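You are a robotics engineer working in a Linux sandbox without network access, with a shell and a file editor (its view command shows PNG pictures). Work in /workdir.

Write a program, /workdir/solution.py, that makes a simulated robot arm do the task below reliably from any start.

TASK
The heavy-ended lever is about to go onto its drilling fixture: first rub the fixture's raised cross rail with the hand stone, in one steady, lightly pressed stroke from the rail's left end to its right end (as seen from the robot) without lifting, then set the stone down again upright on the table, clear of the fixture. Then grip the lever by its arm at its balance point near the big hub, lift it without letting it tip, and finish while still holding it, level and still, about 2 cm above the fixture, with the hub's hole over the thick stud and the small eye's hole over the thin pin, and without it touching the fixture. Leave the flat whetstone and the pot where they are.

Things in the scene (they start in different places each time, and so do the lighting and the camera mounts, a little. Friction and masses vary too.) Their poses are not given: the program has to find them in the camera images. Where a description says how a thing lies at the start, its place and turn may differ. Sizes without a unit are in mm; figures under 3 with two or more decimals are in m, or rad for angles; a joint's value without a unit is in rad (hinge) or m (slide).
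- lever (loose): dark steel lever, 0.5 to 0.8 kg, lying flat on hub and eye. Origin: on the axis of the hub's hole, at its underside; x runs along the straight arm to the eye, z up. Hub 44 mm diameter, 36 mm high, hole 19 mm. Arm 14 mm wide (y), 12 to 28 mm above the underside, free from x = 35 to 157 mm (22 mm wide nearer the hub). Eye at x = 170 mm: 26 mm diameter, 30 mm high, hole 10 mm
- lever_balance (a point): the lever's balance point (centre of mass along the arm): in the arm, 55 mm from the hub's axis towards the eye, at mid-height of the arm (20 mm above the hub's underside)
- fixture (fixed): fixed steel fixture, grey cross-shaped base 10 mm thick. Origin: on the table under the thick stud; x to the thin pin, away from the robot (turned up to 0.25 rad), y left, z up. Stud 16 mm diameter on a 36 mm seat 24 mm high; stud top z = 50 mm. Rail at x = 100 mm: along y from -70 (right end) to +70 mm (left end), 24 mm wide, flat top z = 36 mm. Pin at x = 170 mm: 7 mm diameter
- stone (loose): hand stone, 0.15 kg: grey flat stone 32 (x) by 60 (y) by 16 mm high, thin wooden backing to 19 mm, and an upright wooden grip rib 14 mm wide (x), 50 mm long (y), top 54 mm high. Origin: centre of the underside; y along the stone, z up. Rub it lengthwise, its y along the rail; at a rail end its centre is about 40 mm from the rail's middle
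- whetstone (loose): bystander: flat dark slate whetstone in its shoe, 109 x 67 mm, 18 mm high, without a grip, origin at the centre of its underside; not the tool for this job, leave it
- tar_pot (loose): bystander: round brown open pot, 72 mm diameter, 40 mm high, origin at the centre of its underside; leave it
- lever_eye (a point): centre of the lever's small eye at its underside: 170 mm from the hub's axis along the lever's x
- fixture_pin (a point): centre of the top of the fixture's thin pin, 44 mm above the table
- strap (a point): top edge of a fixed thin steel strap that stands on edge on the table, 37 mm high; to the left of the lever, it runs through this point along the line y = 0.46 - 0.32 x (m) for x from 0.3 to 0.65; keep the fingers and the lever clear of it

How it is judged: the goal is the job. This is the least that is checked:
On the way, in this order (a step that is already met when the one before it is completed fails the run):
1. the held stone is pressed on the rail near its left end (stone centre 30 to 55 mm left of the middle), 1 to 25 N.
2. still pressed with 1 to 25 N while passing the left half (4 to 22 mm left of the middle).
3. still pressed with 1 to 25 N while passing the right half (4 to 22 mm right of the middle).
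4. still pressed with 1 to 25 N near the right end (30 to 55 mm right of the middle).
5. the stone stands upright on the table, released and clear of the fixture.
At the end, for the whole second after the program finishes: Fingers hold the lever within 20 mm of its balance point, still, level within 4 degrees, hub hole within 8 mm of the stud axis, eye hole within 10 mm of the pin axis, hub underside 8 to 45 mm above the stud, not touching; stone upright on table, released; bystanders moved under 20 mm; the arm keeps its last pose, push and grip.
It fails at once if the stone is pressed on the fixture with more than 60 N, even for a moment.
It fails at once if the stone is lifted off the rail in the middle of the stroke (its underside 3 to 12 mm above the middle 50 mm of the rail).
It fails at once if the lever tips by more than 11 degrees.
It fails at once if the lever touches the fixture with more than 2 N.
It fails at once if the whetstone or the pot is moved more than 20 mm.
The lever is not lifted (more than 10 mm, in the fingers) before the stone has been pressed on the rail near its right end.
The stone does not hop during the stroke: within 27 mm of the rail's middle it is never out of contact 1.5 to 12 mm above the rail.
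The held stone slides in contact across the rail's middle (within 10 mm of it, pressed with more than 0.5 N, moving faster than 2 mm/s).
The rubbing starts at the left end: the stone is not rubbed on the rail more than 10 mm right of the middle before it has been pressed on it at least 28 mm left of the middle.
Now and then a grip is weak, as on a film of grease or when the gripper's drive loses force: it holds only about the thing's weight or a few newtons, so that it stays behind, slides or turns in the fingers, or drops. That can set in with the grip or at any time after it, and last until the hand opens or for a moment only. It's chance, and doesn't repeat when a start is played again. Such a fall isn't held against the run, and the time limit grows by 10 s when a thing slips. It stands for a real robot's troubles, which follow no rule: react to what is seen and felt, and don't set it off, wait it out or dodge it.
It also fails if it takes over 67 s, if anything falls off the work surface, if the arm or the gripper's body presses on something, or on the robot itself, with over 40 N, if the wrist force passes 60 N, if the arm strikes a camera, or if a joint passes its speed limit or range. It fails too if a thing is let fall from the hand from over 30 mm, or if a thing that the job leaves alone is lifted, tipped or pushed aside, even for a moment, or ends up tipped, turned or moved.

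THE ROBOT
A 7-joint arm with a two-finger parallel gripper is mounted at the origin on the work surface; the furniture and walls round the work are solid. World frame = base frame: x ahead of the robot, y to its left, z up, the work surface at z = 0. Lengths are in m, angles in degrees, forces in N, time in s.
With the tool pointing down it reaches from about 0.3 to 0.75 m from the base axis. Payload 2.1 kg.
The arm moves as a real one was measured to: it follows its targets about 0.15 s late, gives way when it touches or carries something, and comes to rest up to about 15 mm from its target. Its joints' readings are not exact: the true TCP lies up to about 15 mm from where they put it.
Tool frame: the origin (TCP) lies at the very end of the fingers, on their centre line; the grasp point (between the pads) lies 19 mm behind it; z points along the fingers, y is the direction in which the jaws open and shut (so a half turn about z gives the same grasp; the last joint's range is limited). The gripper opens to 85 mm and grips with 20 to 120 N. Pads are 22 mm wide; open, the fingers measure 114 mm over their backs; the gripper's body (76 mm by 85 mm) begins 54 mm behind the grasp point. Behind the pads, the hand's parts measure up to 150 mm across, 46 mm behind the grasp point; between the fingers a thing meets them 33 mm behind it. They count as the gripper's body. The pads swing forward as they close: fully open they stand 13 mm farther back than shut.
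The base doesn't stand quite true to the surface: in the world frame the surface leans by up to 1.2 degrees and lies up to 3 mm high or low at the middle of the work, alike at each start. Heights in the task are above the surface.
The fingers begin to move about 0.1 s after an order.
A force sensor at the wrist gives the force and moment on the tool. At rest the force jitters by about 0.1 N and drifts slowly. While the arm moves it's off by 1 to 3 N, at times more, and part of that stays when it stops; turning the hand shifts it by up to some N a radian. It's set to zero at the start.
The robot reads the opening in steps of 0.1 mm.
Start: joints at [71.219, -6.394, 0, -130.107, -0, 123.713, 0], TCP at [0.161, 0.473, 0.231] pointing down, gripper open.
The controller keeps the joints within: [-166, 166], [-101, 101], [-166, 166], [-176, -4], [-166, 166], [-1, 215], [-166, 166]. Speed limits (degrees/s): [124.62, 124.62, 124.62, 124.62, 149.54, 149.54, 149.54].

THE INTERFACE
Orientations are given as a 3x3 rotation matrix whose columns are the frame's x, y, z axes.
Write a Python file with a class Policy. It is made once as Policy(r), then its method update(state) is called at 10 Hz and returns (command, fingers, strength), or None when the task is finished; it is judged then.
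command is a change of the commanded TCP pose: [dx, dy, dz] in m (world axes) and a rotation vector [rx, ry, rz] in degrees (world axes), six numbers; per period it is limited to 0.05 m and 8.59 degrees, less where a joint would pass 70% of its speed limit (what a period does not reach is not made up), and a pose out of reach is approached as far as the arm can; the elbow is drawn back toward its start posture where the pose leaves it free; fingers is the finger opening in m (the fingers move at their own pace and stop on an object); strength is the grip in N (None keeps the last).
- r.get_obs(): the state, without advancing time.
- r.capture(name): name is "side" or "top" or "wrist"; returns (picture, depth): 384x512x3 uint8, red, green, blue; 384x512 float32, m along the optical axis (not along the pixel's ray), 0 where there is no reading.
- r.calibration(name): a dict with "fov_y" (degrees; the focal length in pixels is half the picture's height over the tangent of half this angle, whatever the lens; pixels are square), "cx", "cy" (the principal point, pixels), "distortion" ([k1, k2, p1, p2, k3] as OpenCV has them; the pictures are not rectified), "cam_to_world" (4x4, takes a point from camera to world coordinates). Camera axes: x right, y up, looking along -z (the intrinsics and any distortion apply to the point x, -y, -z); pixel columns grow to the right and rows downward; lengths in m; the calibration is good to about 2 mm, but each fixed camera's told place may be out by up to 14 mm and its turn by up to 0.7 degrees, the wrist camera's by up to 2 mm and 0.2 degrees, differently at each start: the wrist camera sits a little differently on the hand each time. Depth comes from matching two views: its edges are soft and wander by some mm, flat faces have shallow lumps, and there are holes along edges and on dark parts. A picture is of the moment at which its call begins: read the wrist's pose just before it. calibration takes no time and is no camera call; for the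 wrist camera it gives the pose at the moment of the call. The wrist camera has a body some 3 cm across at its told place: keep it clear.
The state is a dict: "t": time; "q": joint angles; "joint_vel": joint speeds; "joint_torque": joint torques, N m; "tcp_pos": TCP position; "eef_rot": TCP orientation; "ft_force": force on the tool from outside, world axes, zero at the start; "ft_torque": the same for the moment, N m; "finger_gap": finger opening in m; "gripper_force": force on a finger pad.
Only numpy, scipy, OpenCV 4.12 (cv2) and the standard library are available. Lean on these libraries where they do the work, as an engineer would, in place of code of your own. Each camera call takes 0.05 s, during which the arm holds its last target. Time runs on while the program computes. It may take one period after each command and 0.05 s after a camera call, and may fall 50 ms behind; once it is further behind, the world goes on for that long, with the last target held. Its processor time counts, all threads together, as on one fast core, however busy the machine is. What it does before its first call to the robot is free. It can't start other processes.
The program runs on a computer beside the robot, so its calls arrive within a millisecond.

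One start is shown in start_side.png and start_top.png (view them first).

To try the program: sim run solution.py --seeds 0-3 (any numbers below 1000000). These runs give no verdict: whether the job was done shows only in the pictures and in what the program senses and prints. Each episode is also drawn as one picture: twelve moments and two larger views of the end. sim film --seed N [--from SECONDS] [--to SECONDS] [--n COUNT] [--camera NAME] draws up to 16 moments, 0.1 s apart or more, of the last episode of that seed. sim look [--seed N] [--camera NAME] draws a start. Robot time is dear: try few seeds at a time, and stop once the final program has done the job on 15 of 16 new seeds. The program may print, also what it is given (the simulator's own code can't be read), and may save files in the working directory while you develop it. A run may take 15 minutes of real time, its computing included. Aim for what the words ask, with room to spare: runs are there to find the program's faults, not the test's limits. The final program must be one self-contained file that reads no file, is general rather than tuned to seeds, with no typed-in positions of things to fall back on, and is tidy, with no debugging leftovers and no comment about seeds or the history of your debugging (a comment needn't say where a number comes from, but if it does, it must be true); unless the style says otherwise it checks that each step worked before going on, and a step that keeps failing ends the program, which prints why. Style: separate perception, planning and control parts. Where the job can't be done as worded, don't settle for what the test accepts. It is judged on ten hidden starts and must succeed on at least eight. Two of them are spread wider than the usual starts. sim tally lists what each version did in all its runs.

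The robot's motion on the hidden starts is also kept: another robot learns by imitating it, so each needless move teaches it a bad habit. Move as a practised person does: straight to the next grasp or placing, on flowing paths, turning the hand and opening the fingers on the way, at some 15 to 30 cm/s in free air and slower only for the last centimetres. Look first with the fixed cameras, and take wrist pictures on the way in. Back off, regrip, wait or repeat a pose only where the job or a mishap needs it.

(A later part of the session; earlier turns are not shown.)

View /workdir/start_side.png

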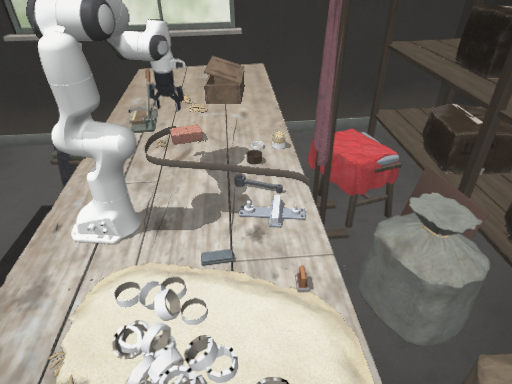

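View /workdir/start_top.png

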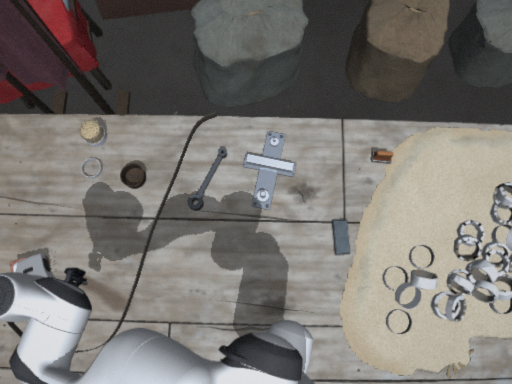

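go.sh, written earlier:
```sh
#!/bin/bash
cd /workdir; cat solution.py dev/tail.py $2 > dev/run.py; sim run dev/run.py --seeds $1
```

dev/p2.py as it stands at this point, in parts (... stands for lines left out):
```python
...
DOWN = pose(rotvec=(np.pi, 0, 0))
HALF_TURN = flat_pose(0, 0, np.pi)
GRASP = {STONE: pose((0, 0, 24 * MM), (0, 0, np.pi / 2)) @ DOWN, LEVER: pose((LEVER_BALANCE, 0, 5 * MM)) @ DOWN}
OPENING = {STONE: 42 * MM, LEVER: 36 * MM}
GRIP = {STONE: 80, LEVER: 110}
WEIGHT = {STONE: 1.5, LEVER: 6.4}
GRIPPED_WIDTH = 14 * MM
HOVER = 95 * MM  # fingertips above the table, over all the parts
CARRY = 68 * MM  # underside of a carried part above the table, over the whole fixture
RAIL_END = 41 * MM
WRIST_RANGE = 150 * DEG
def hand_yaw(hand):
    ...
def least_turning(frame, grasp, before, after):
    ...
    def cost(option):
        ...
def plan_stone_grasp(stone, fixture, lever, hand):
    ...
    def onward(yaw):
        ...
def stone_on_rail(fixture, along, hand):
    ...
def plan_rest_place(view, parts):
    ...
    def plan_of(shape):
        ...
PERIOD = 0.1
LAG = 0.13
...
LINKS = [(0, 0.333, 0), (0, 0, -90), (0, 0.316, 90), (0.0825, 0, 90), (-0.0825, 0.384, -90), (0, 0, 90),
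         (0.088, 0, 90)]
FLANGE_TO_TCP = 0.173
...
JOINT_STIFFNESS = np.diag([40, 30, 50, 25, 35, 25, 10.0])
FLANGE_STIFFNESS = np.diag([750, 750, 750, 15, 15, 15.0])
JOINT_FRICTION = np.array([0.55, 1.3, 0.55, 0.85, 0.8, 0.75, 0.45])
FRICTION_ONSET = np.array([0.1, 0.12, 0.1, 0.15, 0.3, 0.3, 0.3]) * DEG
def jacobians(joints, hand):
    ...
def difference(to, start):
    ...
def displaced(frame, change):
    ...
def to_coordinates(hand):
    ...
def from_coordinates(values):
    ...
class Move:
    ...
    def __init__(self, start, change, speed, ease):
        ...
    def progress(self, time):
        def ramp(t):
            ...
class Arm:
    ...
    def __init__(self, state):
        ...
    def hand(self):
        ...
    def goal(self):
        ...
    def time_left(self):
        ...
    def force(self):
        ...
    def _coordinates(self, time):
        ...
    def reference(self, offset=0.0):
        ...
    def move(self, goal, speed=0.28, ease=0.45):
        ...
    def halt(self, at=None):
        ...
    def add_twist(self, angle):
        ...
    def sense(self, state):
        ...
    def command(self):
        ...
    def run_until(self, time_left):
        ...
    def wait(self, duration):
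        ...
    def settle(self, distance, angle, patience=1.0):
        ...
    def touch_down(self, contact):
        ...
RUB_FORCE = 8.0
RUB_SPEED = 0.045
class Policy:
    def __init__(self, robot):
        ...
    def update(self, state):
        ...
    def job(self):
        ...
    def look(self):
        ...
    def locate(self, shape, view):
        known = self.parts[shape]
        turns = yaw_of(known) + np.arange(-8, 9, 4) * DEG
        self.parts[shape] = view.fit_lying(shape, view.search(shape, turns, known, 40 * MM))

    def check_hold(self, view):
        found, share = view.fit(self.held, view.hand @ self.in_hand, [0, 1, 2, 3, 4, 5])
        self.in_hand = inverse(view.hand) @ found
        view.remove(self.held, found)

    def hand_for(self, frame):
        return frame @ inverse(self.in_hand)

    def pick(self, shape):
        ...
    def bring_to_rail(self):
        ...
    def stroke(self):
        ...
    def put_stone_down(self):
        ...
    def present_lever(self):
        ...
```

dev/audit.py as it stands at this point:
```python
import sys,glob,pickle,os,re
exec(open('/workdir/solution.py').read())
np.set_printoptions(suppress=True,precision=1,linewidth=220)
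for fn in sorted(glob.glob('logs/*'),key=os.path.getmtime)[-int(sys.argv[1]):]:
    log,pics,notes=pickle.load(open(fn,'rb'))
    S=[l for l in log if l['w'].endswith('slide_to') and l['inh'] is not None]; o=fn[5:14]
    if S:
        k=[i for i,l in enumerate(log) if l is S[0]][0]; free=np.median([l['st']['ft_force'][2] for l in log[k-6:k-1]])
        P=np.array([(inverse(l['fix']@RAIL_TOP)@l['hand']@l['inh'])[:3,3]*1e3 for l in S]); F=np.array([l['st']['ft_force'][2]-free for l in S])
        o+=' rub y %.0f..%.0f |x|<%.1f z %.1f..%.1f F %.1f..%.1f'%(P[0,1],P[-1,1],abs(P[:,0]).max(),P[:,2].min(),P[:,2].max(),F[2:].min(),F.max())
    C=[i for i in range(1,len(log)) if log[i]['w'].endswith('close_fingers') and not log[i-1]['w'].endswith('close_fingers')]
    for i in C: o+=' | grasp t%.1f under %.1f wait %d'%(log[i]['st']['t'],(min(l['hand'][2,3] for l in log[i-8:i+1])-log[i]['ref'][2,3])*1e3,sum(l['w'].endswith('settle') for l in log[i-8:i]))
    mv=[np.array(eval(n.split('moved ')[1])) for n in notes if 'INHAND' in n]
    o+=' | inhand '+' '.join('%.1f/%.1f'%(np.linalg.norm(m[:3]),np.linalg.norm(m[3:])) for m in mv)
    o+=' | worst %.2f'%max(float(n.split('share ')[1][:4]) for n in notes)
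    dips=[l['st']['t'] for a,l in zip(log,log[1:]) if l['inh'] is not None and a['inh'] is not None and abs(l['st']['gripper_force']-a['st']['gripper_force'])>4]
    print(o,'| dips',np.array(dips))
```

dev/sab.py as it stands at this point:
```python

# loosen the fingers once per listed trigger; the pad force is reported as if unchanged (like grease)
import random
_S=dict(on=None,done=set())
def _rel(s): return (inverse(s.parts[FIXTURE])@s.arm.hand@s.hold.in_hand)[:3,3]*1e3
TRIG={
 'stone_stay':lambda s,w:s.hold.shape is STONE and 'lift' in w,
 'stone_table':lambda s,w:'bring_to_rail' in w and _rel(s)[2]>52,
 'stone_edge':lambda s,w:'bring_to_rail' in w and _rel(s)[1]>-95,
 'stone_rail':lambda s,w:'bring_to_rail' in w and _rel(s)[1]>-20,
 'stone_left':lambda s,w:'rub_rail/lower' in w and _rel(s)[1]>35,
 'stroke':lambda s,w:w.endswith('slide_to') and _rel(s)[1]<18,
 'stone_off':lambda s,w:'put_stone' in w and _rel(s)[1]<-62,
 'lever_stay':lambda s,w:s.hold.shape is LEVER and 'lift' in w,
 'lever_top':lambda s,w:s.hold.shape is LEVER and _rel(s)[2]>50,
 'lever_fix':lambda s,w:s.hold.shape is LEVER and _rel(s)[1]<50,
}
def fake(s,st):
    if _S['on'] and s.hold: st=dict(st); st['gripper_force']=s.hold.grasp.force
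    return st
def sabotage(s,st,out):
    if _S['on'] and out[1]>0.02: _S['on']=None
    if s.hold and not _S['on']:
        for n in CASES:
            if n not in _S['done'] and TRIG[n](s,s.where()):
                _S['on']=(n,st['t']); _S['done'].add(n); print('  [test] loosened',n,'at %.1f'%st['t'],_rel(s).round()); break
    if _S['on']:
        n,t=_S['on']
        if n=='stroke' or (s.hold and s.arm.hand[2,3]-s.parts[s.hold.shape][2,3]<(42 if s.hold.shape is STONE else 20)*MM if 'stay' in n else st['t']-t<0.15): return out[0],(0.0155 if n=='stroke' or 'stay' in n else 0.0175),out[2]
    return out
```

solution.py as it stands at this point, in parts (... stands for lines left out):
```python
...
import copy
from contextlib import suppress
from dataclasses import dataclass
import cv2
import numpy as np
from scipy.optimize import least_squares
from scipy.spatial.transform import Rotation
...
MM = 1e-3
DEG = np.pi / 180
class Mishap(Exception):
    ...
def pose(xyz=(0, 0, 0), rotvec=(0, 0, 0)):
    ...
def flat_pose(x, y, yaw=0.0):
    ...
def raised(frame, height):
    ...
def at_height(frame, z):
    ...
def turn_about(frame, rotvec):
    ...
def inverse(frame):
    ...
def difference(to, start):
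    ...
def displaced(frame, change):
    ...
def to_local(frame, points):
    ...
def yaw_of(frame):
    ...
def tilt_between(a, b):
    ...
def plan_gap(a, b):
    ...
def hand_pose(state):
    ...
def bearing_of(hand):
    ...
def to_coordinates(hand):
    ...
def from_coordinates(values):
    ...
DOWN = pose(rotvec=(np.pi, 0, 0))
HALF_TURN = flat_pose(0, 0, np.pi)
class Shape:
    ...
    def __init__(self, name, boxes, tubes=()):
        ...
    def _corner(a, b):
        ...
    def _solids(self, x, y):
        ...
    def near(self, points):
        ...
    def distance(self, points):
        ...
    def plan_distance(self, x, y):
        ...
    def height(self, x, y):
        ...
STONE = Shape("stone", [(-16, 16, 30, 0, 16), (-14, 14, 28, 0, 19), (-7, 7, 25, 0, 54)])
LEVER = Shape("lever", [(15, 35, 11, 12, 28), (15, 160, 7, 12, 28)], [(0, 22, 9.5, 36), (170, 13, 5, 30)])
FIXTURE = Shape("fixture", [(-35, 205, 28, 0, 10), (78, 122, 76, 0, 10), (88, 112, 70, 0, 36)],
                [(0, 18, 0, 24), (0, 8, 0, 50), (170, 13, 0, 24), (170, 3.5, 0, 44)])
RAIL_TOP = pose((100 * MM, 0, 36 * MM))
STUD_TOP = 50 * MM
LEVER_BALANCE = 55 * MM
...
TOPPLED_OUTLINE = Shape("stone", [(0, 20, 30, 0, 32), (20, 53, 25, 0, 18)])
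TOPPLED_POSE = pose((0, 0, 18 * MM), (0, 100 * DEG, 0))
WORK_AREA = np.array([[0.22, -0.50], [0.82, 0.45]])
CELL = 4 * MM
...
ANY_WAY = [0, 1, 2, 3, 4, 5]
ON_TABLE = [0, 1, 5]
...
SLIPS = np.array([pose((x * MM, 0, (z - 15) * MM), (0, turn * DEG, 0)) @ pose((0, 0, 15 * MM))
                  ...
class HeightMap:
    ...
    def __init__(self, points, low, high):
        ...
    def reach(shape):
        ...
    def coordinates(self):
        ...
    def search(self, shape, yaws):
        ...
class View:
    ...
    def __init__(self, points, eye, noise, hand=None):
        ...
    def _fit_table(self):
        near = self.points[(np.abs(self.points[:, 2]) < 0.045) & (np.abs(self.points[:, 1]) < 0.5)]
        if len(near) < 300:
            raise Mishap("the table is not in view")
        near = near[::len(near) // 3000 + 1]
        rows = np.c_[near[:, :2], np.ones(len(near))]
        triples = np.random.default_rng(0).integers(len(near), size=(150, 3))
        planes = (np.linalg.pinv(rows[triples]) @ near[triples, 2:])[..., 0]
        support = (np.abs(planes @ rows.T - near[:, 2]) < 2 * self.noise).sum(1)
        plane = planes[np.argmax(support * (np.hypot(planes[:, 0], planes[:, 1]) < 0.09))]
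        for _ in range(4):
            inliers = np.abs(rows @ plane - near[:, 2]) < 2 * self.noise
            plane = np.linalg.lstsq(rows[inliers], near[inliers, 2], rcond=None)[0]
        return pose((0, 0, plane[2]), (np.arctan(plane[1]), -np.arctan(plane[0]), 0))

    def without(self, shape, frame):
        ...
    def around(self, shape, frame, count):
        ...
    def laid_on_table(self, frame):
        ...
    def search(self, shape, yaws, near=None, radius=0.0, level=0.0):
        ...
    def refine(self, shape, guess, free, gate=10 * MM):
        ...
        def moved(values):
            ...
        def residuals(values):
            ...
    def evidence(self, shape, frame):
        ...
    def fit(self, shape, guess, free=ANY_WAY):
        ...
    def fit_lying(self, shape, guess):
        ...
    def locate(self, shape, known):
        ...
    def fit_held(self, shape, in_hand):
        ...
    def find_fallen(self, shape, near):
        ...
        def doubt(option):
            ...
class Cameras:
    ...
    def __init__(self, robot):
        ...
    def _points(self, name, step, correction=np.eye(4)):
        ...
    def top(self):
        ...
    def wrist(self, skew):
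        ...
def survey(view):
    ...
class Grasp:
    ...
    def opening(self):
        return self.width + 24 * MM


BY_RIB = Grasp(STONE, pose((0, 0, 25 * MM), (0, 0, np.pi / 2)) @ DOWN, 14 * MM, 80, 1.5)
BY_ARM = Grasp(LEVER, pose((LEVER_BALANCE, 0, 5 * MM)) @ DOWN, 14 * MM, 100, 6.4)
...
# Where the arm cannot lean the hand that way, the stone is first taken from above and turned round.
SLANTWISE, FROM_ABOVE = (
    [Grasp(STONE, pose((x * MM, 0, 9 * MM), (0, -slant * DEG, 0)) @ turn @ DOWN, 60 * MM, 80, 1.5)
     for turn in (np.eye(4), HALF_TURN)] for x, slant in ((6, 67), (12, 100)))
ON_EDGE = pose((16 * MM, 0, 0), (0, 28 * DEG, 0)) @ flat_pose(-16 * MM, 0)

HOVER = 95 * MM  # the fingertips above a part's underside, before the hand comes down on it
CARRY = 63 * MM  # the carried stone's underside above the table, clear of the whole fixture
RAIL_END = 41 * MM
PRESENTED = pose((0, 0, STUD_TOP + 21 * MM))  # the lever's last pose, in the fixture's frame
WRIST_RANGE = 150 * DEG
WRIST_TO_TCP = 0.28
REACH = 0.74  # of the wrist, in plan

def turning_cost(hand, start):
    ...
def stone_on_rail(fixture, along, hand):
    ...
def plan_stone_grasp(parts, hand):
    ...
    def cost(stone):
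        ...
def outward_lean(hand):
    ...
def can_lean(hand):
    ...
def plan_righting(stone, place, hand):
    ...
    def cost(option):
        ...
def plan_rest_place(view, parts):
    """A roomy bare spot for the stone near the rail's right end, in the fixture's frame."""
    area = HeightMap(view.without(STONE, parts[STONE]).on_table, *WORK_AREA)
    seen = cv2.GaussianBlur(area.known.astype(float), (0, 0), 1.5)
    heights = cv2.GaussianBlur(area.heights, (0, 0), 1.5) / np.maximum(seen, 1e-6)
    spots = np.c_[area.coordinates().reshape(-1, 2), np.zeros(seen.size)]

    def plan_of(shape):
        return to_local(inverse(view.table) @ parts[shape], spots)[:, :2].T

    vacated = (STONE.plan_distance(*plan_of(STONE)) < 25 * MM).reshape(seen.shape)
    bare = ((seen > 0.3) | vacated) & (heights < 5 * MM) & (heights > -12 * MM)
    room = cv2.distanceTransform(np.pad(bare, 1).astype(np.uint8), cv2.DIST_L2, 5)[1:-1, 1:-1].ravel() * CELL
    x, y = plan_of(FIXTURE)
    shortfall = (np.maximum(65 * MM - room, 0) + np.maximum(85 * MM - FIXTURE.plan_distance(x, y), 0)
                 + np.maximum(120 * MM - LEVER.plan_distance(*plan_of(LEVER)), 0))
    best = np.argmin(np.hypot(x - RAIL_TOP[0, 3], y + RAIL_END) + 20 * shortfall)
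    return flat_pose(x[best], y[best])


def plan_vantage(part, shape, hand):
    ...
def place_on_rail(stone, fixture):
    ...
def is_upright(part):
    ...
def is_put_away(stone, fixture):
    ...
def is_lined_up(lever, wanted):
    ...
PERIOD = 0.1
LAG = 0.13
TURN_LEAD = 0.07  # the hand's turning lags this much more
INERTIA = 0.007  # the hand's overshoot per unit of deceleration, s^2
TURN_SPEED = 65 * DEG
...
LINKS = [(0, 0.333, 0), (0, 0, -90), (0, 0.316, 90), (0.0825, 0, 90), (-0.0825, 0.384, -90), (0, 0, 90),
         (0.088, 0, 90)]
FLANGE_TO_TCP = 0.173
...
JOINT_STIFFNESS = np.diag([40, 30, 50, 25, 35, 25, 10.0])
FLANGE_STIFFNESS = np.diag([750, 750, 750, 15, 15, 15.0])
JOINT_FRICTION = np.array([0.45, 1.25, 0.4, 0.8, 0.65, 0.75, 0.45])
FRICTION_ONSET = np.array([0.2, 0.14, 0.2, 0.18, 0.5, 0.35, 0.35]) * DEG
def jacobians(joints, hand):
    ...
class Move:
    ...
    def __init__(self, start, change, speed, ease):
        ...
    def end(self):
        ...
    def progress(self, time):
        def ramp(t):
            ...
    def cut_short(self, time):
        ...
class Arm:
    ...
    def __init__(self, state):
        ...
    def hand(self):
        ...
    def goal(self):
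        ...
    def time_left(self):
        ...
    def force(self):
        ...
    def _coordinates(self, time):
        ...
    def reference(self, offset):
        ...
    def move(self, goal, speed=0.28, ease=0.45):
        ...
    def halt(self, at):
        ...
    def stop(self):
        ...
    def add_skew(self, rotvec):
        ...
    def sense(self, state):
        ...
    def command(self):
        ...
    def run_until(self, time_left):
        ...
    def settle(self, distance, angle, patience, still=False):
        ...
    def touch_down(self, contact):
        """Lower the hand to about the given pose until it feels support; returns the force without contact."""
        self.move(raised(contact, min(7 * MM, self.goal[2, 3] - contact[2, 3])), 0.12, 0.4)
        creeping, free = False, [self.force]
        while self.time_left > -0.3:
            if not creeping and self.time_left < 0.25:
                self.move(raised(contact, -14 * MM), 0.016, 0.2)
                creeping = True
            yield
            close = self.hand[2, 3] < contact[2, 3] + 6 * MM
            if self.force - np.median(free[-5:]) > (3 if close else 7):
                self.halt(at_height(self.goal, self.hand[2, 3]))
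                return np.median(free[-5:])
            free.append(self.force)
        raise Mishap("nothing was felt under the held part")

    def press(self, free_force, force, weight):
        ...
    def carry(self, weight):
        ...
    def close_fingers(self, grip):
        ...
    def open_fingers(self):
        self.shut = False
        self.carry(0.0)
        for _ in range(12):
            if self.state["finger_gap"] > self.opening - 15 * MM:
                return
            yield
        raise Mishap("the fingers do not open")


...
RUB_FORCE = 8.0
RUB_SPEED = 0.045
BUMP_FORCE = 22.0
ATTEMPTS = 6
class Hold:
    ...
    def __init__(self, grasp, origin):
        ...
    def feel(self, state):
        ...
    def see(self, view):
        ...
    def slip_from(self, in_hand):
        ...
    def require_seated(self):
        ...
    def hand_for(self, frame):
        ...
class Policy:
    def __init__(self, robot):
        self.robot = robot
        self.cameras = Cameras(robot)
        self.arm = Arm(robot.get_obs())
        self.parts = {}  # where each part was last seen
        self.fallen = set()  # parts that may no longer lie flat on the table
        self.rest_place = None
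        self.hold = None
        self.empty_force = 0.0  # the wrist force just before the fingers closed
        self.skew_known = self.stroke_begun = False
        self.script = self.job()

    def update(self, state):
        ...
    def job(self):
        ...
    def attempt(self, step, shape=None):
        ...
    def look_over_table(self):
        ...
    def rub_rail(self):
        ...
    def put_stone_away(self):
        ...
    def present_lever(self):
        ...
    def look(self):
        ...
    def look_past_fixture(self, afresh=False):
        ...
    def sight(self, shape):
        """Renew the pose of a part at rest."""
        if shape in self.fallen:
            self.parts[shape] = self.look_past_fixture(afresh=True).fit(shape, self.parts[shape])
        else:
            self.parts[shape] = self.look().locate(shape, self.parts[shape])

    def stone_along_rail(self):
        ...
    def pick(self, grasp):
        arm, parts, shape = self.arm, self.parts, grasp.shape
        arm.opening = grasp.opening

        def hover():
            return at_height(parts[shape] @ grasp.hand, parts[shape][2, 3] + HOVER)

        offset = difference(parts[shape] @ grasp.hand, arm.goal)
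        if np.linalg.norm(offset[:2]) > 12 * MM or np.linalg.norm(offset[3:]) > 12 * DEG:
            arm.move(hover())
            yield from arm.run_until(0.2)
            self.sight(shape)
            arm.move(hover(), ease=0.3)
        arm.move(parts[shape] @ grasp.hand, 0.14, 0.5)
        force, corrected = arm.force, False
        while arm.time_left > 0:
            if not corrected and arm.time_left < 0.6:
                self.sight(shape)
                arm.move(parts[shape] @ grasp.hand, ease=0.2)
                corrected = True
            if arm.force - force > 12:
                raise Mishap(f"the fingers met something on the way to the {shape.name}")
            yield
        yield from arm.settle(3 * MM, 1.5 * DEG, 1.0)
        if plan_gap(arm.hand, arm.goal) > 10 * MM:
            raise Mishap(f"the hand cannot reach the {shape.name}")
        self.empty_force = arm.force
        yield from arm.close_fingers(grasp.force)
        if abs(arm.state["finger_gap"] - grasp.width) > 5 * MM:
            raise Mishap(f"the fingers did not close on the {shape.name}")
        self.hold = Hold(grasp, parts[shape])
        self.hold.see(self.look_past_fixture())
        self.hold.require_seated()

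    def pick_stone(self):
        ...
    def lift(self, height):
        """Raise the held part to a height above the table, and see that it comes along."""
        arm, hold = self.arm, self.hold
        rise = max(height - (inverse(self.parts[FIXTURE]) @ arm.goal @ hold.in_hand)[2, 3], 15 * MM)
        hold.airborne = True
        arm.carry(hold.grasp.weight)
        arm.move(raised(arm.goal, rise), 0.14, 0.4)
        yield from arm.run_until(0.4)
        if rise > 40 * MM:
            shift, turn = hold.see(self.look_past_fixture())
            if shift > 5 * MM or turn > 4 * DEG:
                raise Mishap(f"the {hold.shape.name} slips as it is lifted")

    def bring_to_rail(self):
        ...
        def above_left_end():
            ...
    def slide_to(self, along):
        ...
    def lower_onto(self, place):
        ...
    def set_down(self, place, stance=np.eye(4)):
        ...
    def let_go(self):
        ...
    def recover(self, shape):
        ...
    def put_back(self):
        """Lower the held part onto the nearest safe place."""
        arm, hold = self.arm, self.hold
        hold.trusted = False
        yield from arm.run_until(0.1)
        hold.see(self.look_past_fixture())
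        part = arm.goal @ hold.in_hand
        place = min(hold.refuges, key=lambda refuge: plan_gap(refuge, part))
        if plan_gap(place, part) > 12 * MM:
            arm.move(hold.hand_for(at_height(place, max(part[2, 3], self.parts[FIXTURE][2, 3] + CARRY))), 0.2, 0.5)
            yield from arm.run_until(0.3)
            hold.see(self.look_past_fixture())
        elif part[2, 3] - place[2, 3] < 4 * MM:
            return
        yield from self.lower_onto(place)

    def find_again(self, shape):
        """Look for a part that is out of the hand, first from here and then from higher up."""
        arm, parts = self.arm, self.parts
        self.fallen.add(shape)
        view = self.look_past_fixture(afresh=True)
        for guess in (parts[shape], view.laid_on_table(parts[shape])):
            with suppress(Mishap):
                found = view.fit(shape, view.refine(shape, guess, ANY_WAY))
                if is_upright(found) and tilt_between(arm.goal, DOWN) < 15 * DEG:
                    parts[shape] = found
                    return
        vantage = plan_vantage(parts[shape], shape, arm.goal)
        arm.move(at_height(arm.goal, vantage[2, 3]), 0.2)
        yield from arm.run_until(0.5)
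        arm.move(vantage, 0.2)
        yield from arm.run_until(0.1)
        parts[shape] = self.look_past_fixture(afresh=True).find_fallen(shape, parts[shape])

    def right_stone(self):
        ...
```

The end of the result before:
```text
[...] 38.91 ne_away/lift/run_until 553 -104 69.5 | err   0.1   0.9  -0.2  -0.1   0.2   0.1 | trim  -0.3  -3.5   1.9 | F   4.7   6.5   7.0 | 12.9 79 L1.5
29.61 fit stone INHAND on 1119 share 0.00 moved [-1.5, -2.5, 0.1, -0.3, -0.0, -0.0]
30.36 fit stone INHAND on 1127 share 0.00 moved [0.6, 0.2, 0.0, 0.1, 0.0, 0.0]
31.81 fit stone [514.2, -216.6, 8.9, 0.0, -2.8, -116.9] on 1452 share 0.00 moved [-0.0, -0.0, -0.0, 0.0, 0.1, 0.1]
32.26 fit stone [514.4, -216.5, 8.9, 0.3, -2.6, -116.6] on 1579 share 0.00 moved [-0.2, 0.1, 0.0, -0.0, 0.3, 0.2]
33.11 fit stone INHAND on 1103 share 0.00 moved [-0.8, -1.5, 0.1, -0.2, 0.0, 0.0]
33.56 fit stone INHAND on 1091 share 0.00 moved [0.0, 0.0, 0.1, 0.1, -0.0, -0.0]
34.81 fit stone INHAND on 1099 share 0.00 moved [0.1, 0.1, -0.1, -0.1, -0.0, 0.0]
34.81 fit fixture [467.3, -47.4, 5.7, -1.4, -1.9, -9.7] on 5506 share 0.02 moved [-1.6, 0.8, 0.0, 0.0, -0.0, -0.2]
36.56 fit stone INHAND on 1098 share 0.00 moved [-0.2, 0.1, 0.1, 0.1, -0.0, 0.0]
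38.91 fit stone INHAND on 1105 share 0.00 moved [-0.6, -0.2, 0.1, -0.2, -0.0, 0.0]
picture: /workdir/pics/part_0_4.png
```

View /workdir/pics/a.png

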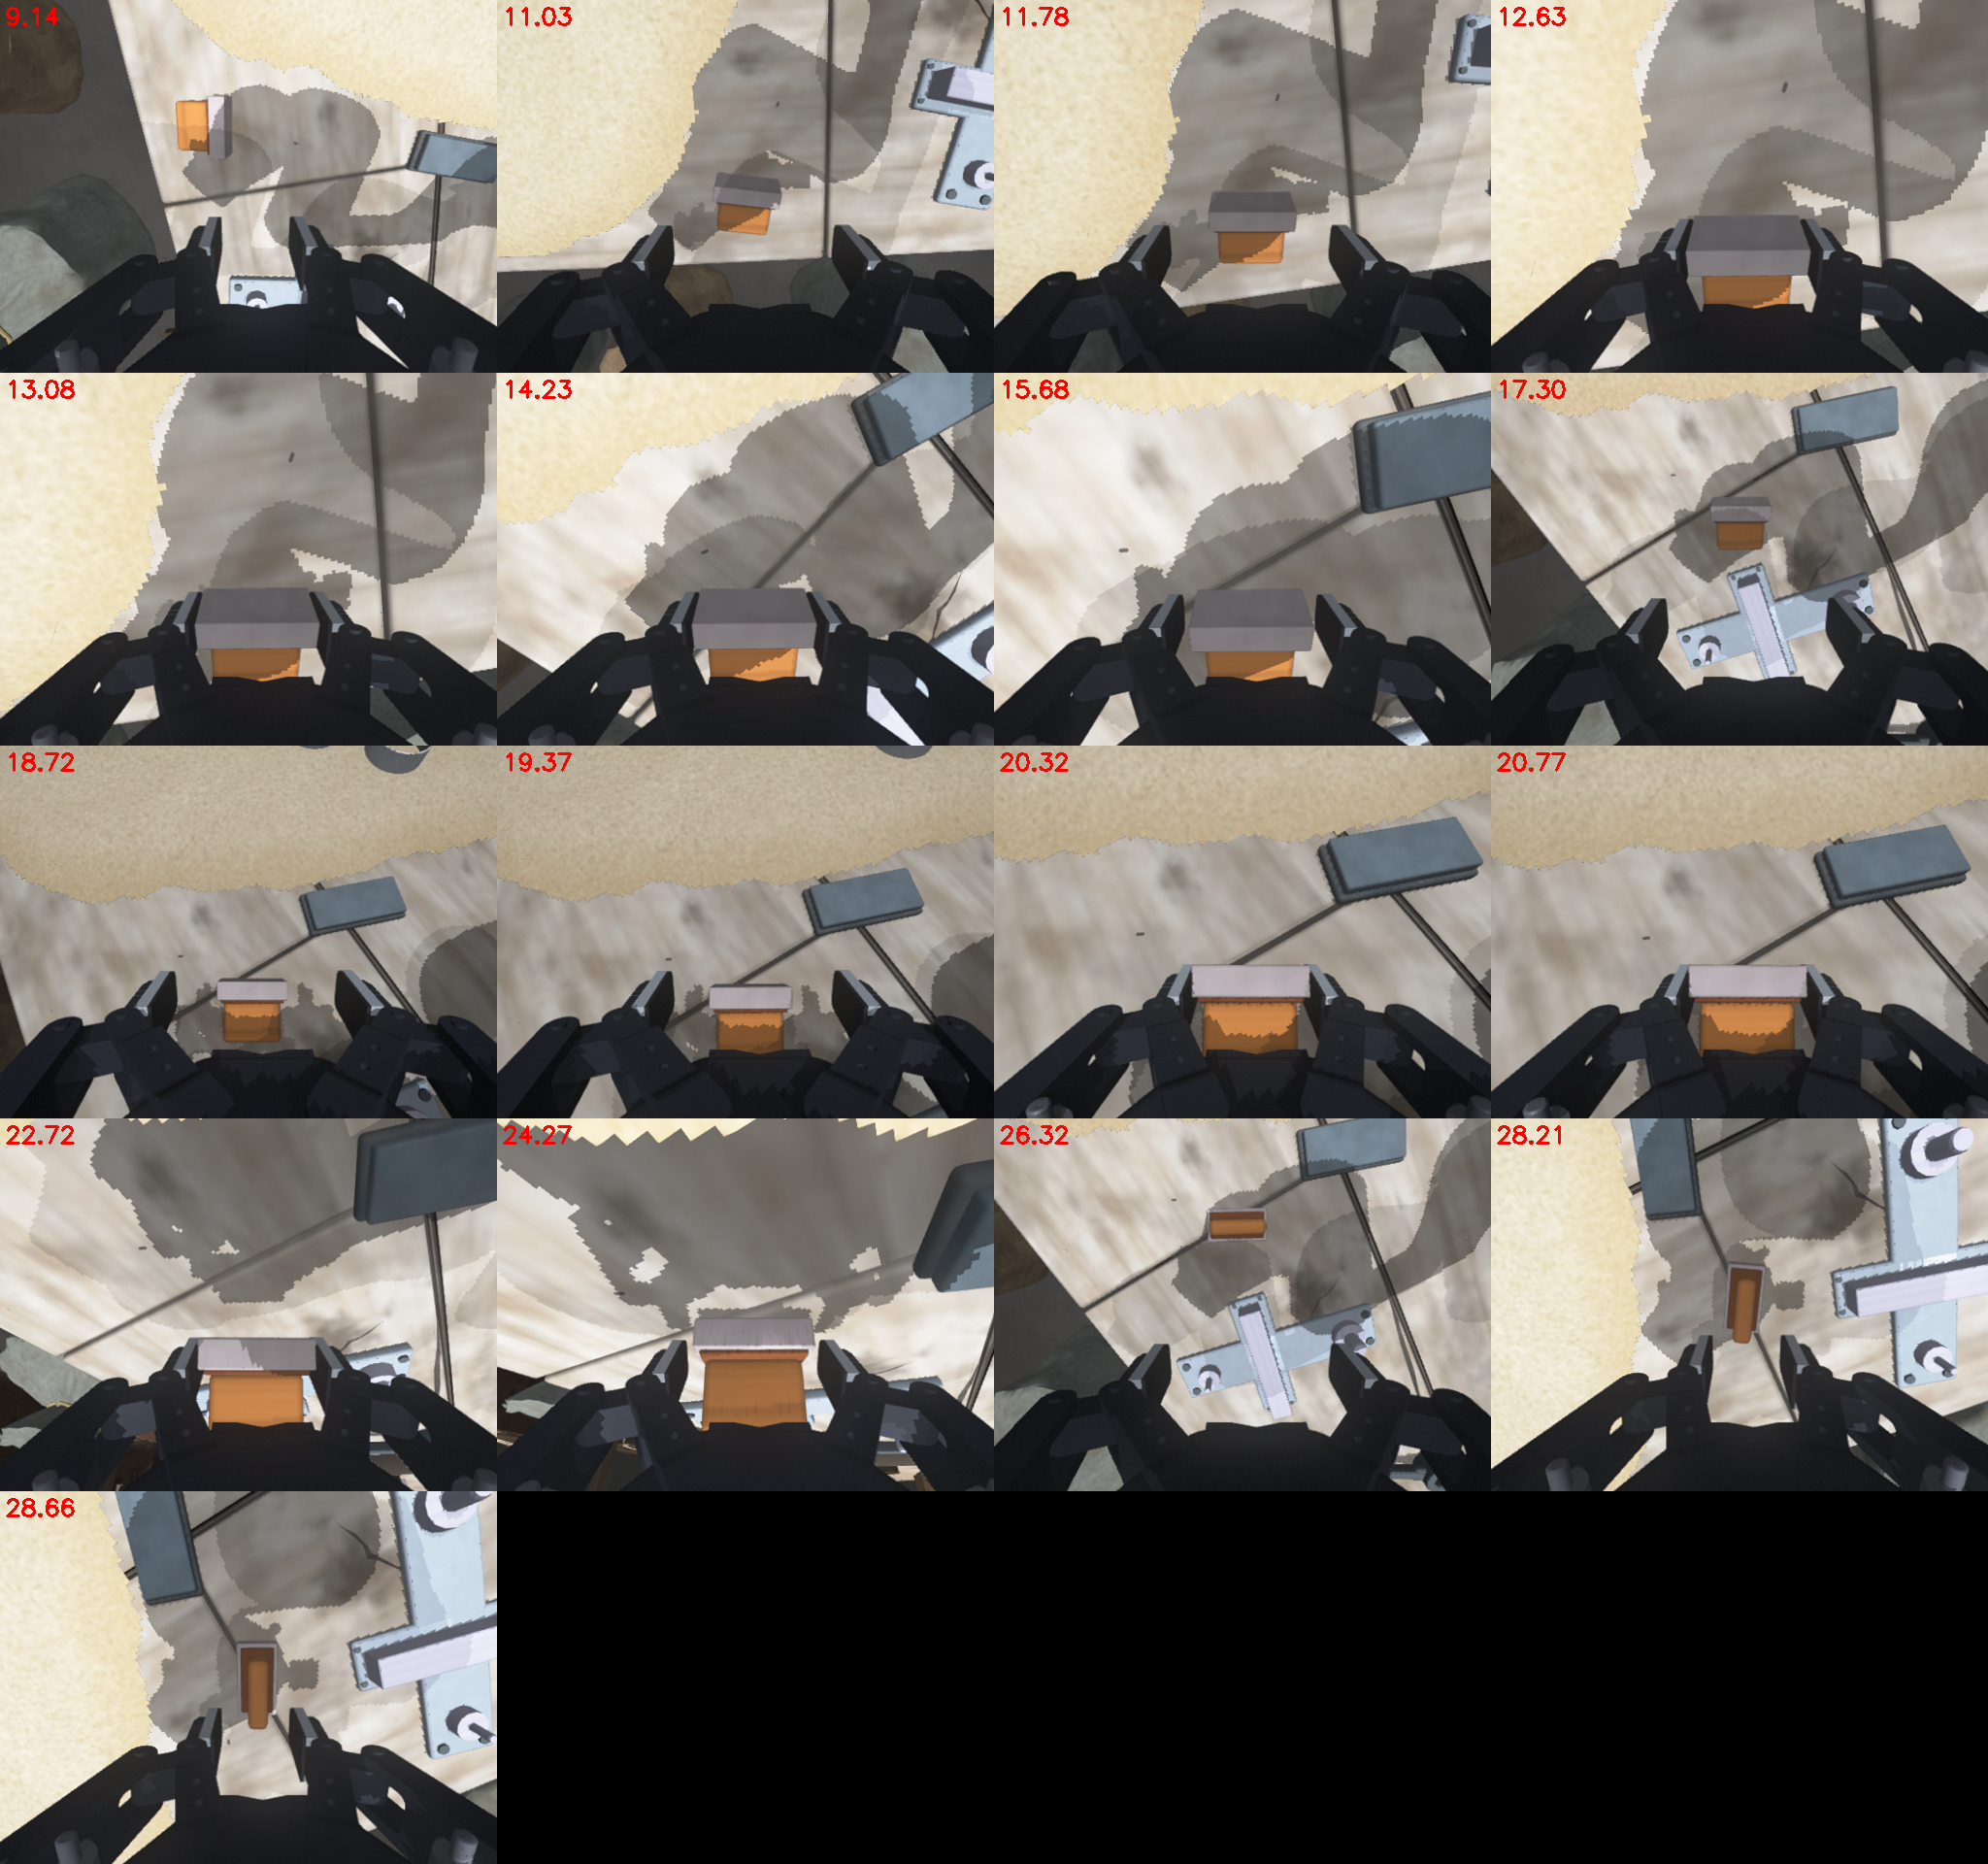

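```bash
cd /workdir; python3 - <<'E'
s=open('solution.py').read()
def rep(a,b):
    global s
    assert s.count(a)==1,(s.count(a),a)
    s=s.replace(a,b)
rep('''        if shape in self.fallen:
            self.parts[shape] = self.look_past_fixture(afresh=True).fit(shape, self.parts[shape])
        else:
            self.parts[shape] = self.look().locate(shape, self.parts[shape])
''','''        known = self.parts[shape]
        if shape in self.fallen:
            seen = self.look_past_fixture(afresh=True).fit(shape, known)
        else:
            seen = self.look().locate(shape, known)
        if not self.aligned:
            # The top camera and the arm disagree by much the same shift for all the parts.
            shift = pose(seen[:3, 3] - known[:3, 3])
            self.parts.update({other: shift @ frame for other, frame in self.parts.items()})
            self.aligned = True
        self.parts[shape] = seen
''')
rep("self.skew_known = self.stroke_begun = False","self.aligned = self.skew_known = self.stroke_begun = False")
rep("CARRY = 63 * MM","CARRY = 67 * MM")
rep("self.width + 24 * MM","self.width + 22 * MM")
rep("self.opening - 15 * MM","self.opening - 13 * MM")
rep("near = near[::len(near) // 3000 + 1]","near = near[::len(near) // 2500 + 1]")
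rep("size=(150, 3))","size=(400, 3))")
rep("(np.abs(planes @ rows.T - near[:, 2]) < 2 * self.noise)","(np.abs(planes @ rows[::3].T - near[::3, 2]) < 2 * self.noise)")
rep('''                 + np.maximum(120 * MM - LEVER.plan_distance(*plan_of(LEVER)), 0))''','''                 + np.maximum(120 * MM - LEVER.plan_distance(*plan_of(LEVER)), 0)
                 + np.maximum(np.linalg.norm(spots, axis=1) - REACH, 0))''')
rep('''        yield from arm.run_until(0.1)
        hold.see(self.look_past_fixture())
''','''        yield from arm.run_until(0.1)
        with suppress(Mishap):
            hold.see(self.look_past_fixture())
''')
rep('''            yield from arm.run_until(0.3)
            hold.see(self.look_past_fixture())
''','''            yield from arm.run_until(0.3)
            with suppress(Mishap):
                hold.see(self.look_past_fixture())
''')
rep("arm.move(parts[shape] @ grasp.hand, 0.14, 0.5)","arm.move(parts[shape] @ grasp.hand, 0.16, 0.5)")
rep("arm.move(raised(arm.goal, rise), 0.14, 0.4)","arm.move(raised(arm.goal, rise), 0.16, 0.4)")
rep("contact[2, 3])), 0.12, 0.4)","contact[2, 3])), 0.15, 0.4)")
open('solution.py','w').write(s)
E
cat > dev/audit.py <<'E'
import sys,glob,pickle,os,re
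exec(open('/workdir/solution.py').read())
np.set_printoptions(suppress=True,precision=1,linewidth=220)
g=np.linspace(-1,1,9)
SP=np.array([[16*a,30*b,0] for a in g for b in g])*MM
an=np.linspace(0,6.28,13)
LP=np.r_[np.c_[22*np.cos(an),22*np.sin(an),0*an],np.c_[170+13*np.cos(an),13*np.sin(an),0*an],[[x,y,12] for x in range(25,160,10) for y in (-7,7)]]*MM
for fn in sorted(glob.glob('logs/*'),key=os.path.getmtime)[-int(sys.argv[1]):]:
    log,pics,notes=pickle.load(open(fn,'rb'))
    S=[l for l in log if l['w'].endswith('slide_to') and l['inh'] is not None]; o=fn[5:14]
    if S:
        k=[i for i,l in enumerate(log) if l['w'].endswith('press')][0]; free=np.median([l['st']['ft_force'][2] for l in log[k-5:k-1]])
        P=np.array([(inverse(l['fix']@RAIL_TOP)@l['hand']@l['inh'])[:3,3]*1e3 for l in S]); F=np.array([l['st']['ft_force'][2]-free for l in S])
        o+=' rub y %.0f..%.0f |x|<%.1f z %.1f..%.1f F %.1f..%.1f'%(P[0,1],P[-1,1],abs(P[:,0]).max(),P[:,2].min(),P[:,2].max(),F.min(),F.max())
        fx=inverse(S[0]['fix']); T=[fx@l['hand']@l['inh'] for l in log if l['inh'] is not None and ('bring_to' in l['w'] or 'rub_rail/lower' in l['w'] or 'set_down' in l['w'])]
        mid=[t[2,3]-.036 for t in T if abs(t[1,3])<.03 and abs(t[0,3]-.1)<.03]
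        cl=[FIXTURE.distance(SP@t[:3,:3].T+t[:3,3]).min() for t in T if not(abs(t[0,3]-.1)<.008 and abs(abs(t[1,3])-.041)<.009)]
        o+=' | over mid %.0f stone clr %.0f'%(min(mid,default=9)*1e3,min(cl)*1e3)
        D=[l for l in log if 'set_down' in l['w'] and l['inh'] is not None]
        if D: t=fx@D[-1]['hand']@D[-1]['inh']; o+=' rest %s clr %.0f'%((t[:2,3]*1e3).round(),FIXTURE.distance(SP@t[:3,:3].T+t[:3,3]).min()*1e3)
    L=[l for l in log if 'present' in l['w'] and l['inh'] is not None]
    if L:
        fx=inverse(log[-1]['fix']); T=[fx@l['hand']@l['inh'] for l in L]; p=L[0]['hand'][:2,3]
        o+=' | lever clr %.0f tilt %.1f strap %.0f grip x %.1f'%(min(FIXTURE.distance(LP@t[:3,:3].T+t[:3,3]).min() for t in T)*1e3,max(np.degrees(np.arccos(t[2,2])) for t in T),(.46-.32*p[0]-p[1])/1.05*1e3,inverse(L[-1]['inh'])[0,3]*1e3)
        t=T[-1]; o+=' end hub %.1f eye %.1f z %.0f'%(np.hypot(*t[:2,3])*1e3,np.hypot(*((t@[.17,0,0,1])[:2]-[.17,0]))*1e3,t[2,3]*1e3-50)
    o+=' | worst %.2f'%max(float(n.split('share ')[1][:4]) for n in notes)
    dips=[l['st']['t'] for a,l in zip(log,log[1:]) if l['inh'] is not None and a['inh'] is not None and abs(l['st']['gripper_force']-a['st']['gripper_force'])>4]
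    print(o,'| dips',np.array(dips))
E
dev/go.sh 14-21 | grep -v "drawn"; python3 dev/audit.py 8
```

```text
seed 14: ran (20.35 s, 0.45 s of it while the program computed)
  peaks (forces smoothed over 0.04 s; joint_speed as a share of its limit): {'wrist_N': 10.15, 'joint_speed': 0.55}
  printed:
    Done: the rail is rubbed and the lever is held over the fixture.
    log 217294383_2317 skew [-1.1 -0.9  1.8] held in fixture frame [1.3, -0.8, 71.2, -0.1, -0.0, 0.5]
seed 15: ran (21.59 s, 0.49 s of it while the program computed)
  peaks (forces smoothed over 0.04 s; joint_speed as a share of its limit): {'wrist_N': 8.19, 'joint_speed': 0.57}
  printed:
    Done: the rail is rubbed and the lever is held over the fixture.
    log 217310142_2316 skew [-1.  -1.6  1.6] held in fixture frame [0.5, -1.4, 72.3, -0.2, -0.2, 0.2]
seed 16: ran (20.78 s, 0.48 s of it while the program computed)
  peaks (forces smoothed over 0.04 s; joint_speed as a share of its limit): {'wrist_N': 9.12, 'joint_speed': 0.58}
  printed:
    Done: the rail is rubbed and the lever is held over the fixture.
    log 217298502_2314 skew [-0.6 -0.6  2.4] held in fixture frame [0.2, -0.7, 71.0, -0.0, 0.0, 0.0]
seed 17: ran (22.39 s, 0.59 s of it while the program computed)
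  peaks (forces smoothed over 0.04 s; joint_speed as a share of its limit): {'wrist_N': 8.0, 'joint_speed': 0.66}
  printed:
    Done: the rail is rubbed and the lever is held over the fixture.
    log 217299229_2315 skew [-1.3 -0.9  2. ] held in fixture frame [2.2, 1.2, 69.6, 0.3, -0.3, 0.4]
seed 18: ran (22.75 s, 0.55 s of it while the program computed)
  peaks (forces smoothed over 0.04 s; joint_speed as a share of its limit): {'wrist_N': 7.9, 'joint_speed': 0.67}
  printed:
    Done: the rail is rubbed and the lever is held over the fixture.
    log 217341270_2346 skew [-1.5 -0.7  1.5] held in fixture frame [2.3, 0.8, 69.4, 0.2, -0.3, 0.5]
seed 19: ran (21.72 s, 0.52 s of it while the program computed)
  peaks (forces smoothed over 0.04 s; joint_speed as a share of its limit): {'wrist_N': 7.91, 'joint_speed': 0.64}
  printed:
    Done: the rail is rubbed and the lever is held over the fixture.
    log 217342989_2354 skew [-1.6 -0.6  1.7] held in fixture frame [2.5, 0.4, 69.9, 0.1, -0.2, 0.3]
seed 20: ran (21.73 s, 0.43 s of it while the program computed)
  peaks (forces smoothed over 0.04 s; joint_speed as a share of its limit): {'wrist_N': 10.3, 'joint_speed': 0.62}
  printed:
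    Done: the rail is rubbed and the lever is held over the fixture.
    log 217337178_2357 skew [-0.4 -1.1  2. ] held in fixture frame [1.0, -0.5, 72.1, -0.1, 0.0, 0.3]
seed 21: ran (20.08 s, 0.28 s of it while the program computed)
  peaks (forces smoothed over 0.04 s; joint_speed as a share of its limit): {'wrist_N': 9.79, 'joint_speed': 0.56}
  printed:
    Done: the rail is rubbed and the lever is held over the fixture.
    log 217348029_2370 skew [-1.7 -0.4  1.6] held in fixture frame [0.6, 0.1, 70.0, 0.0, -0.3, 0.3]
8 run
217294383 rub y 41..-40 |x|<1.0 z -0.4..-0.3 F 7.0..11.6 | over mid 31 stone clr 28 rest [  -1. -116.] clr 58 | lever clr 22 tilt 0.9 strap 132 grip x 56.1 end hub 1.9 eye 1.7 z 21 | worst 0.02 | dips []
217298502 rub y 41..-40 |x|<1.2 z 0.1..0.8 F 4.2..9.7 | over mid 29 stone clr 29 rest [ 112. -164.] clr 58 | lever clr 20 tilt 0.7 strap 213 grip x 57.2 end hub 0.7 eye 0.8 z 21 | worst 0.02 | dips []
217299229 rub y 42..-40 |x|<1.3 z -0.6..-0.3 F 4.6..9.6 | over mid 31 stone clr 30 rest [ 168. -151.] clr 54 | lever clr 22 tilt 1.4 strap 127 grip x 55.0 end hub 2.7 eye 3.5 z 20 | worst 0.02 | dips []
217310142 rub y 41..-40 |x|<0.7 z -0.9..-0.8 F 4.9..8.8 | over mid 34 stone clr 30 rest [  91. -163.] clr 57 | lever clr 21 tilt 0.8 strap 115 grip x 55.5 end hub 1.8 eye 1.6 z 23 | worst 0.02 | dips []
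217337178 rub y 42..-40 |x|<1.1 z -0.5..0.2 F 5.3..11.4 | over mid 29 stone clr 29 rest [  99. -165.] clr 59 | lever clr 22 tilt 1.0 strap 95 grip x 56.2 end hub 1.2 eye 1.2 z 22 | worst 0.03 | dips []
217341270 rub y 41..-40 |x|<1.0 z -1.2..-0.8 F 4.6..9.2 | over mid 32 stone clr 30 rest [ 107. -163.] clr 57 | lever clr 22 tilt 1.3 strap 103 grip x 55.3 end hub 2.5 eye 3.2 z 19 | worst 0.04 | dips []
217342989 rub y 41..-39 |x|<1.8 z -0.8..-0.6 F 7.5..8.8 | over mid 32 stone clr 30 rest [  92. -163.] clr 57 | lever clr 22 tilt 1.3 strap 112 grip x 55.7 end hub 2.5 eye 2.7 z 20 | worst 0.02 | dips []
217348029 rub y 42..-40 |x|<0.4 z -0.9..-0.3 F 7.0..11.0 | over mid 32 stone clr 30 rest [ 105. -163.] clr 57 | lever clr 22 tilt 1.1 strap 144 grip x 56.1 end hub 0.5 eye 0.8 z 21 | worst 0.02 | dips []
```

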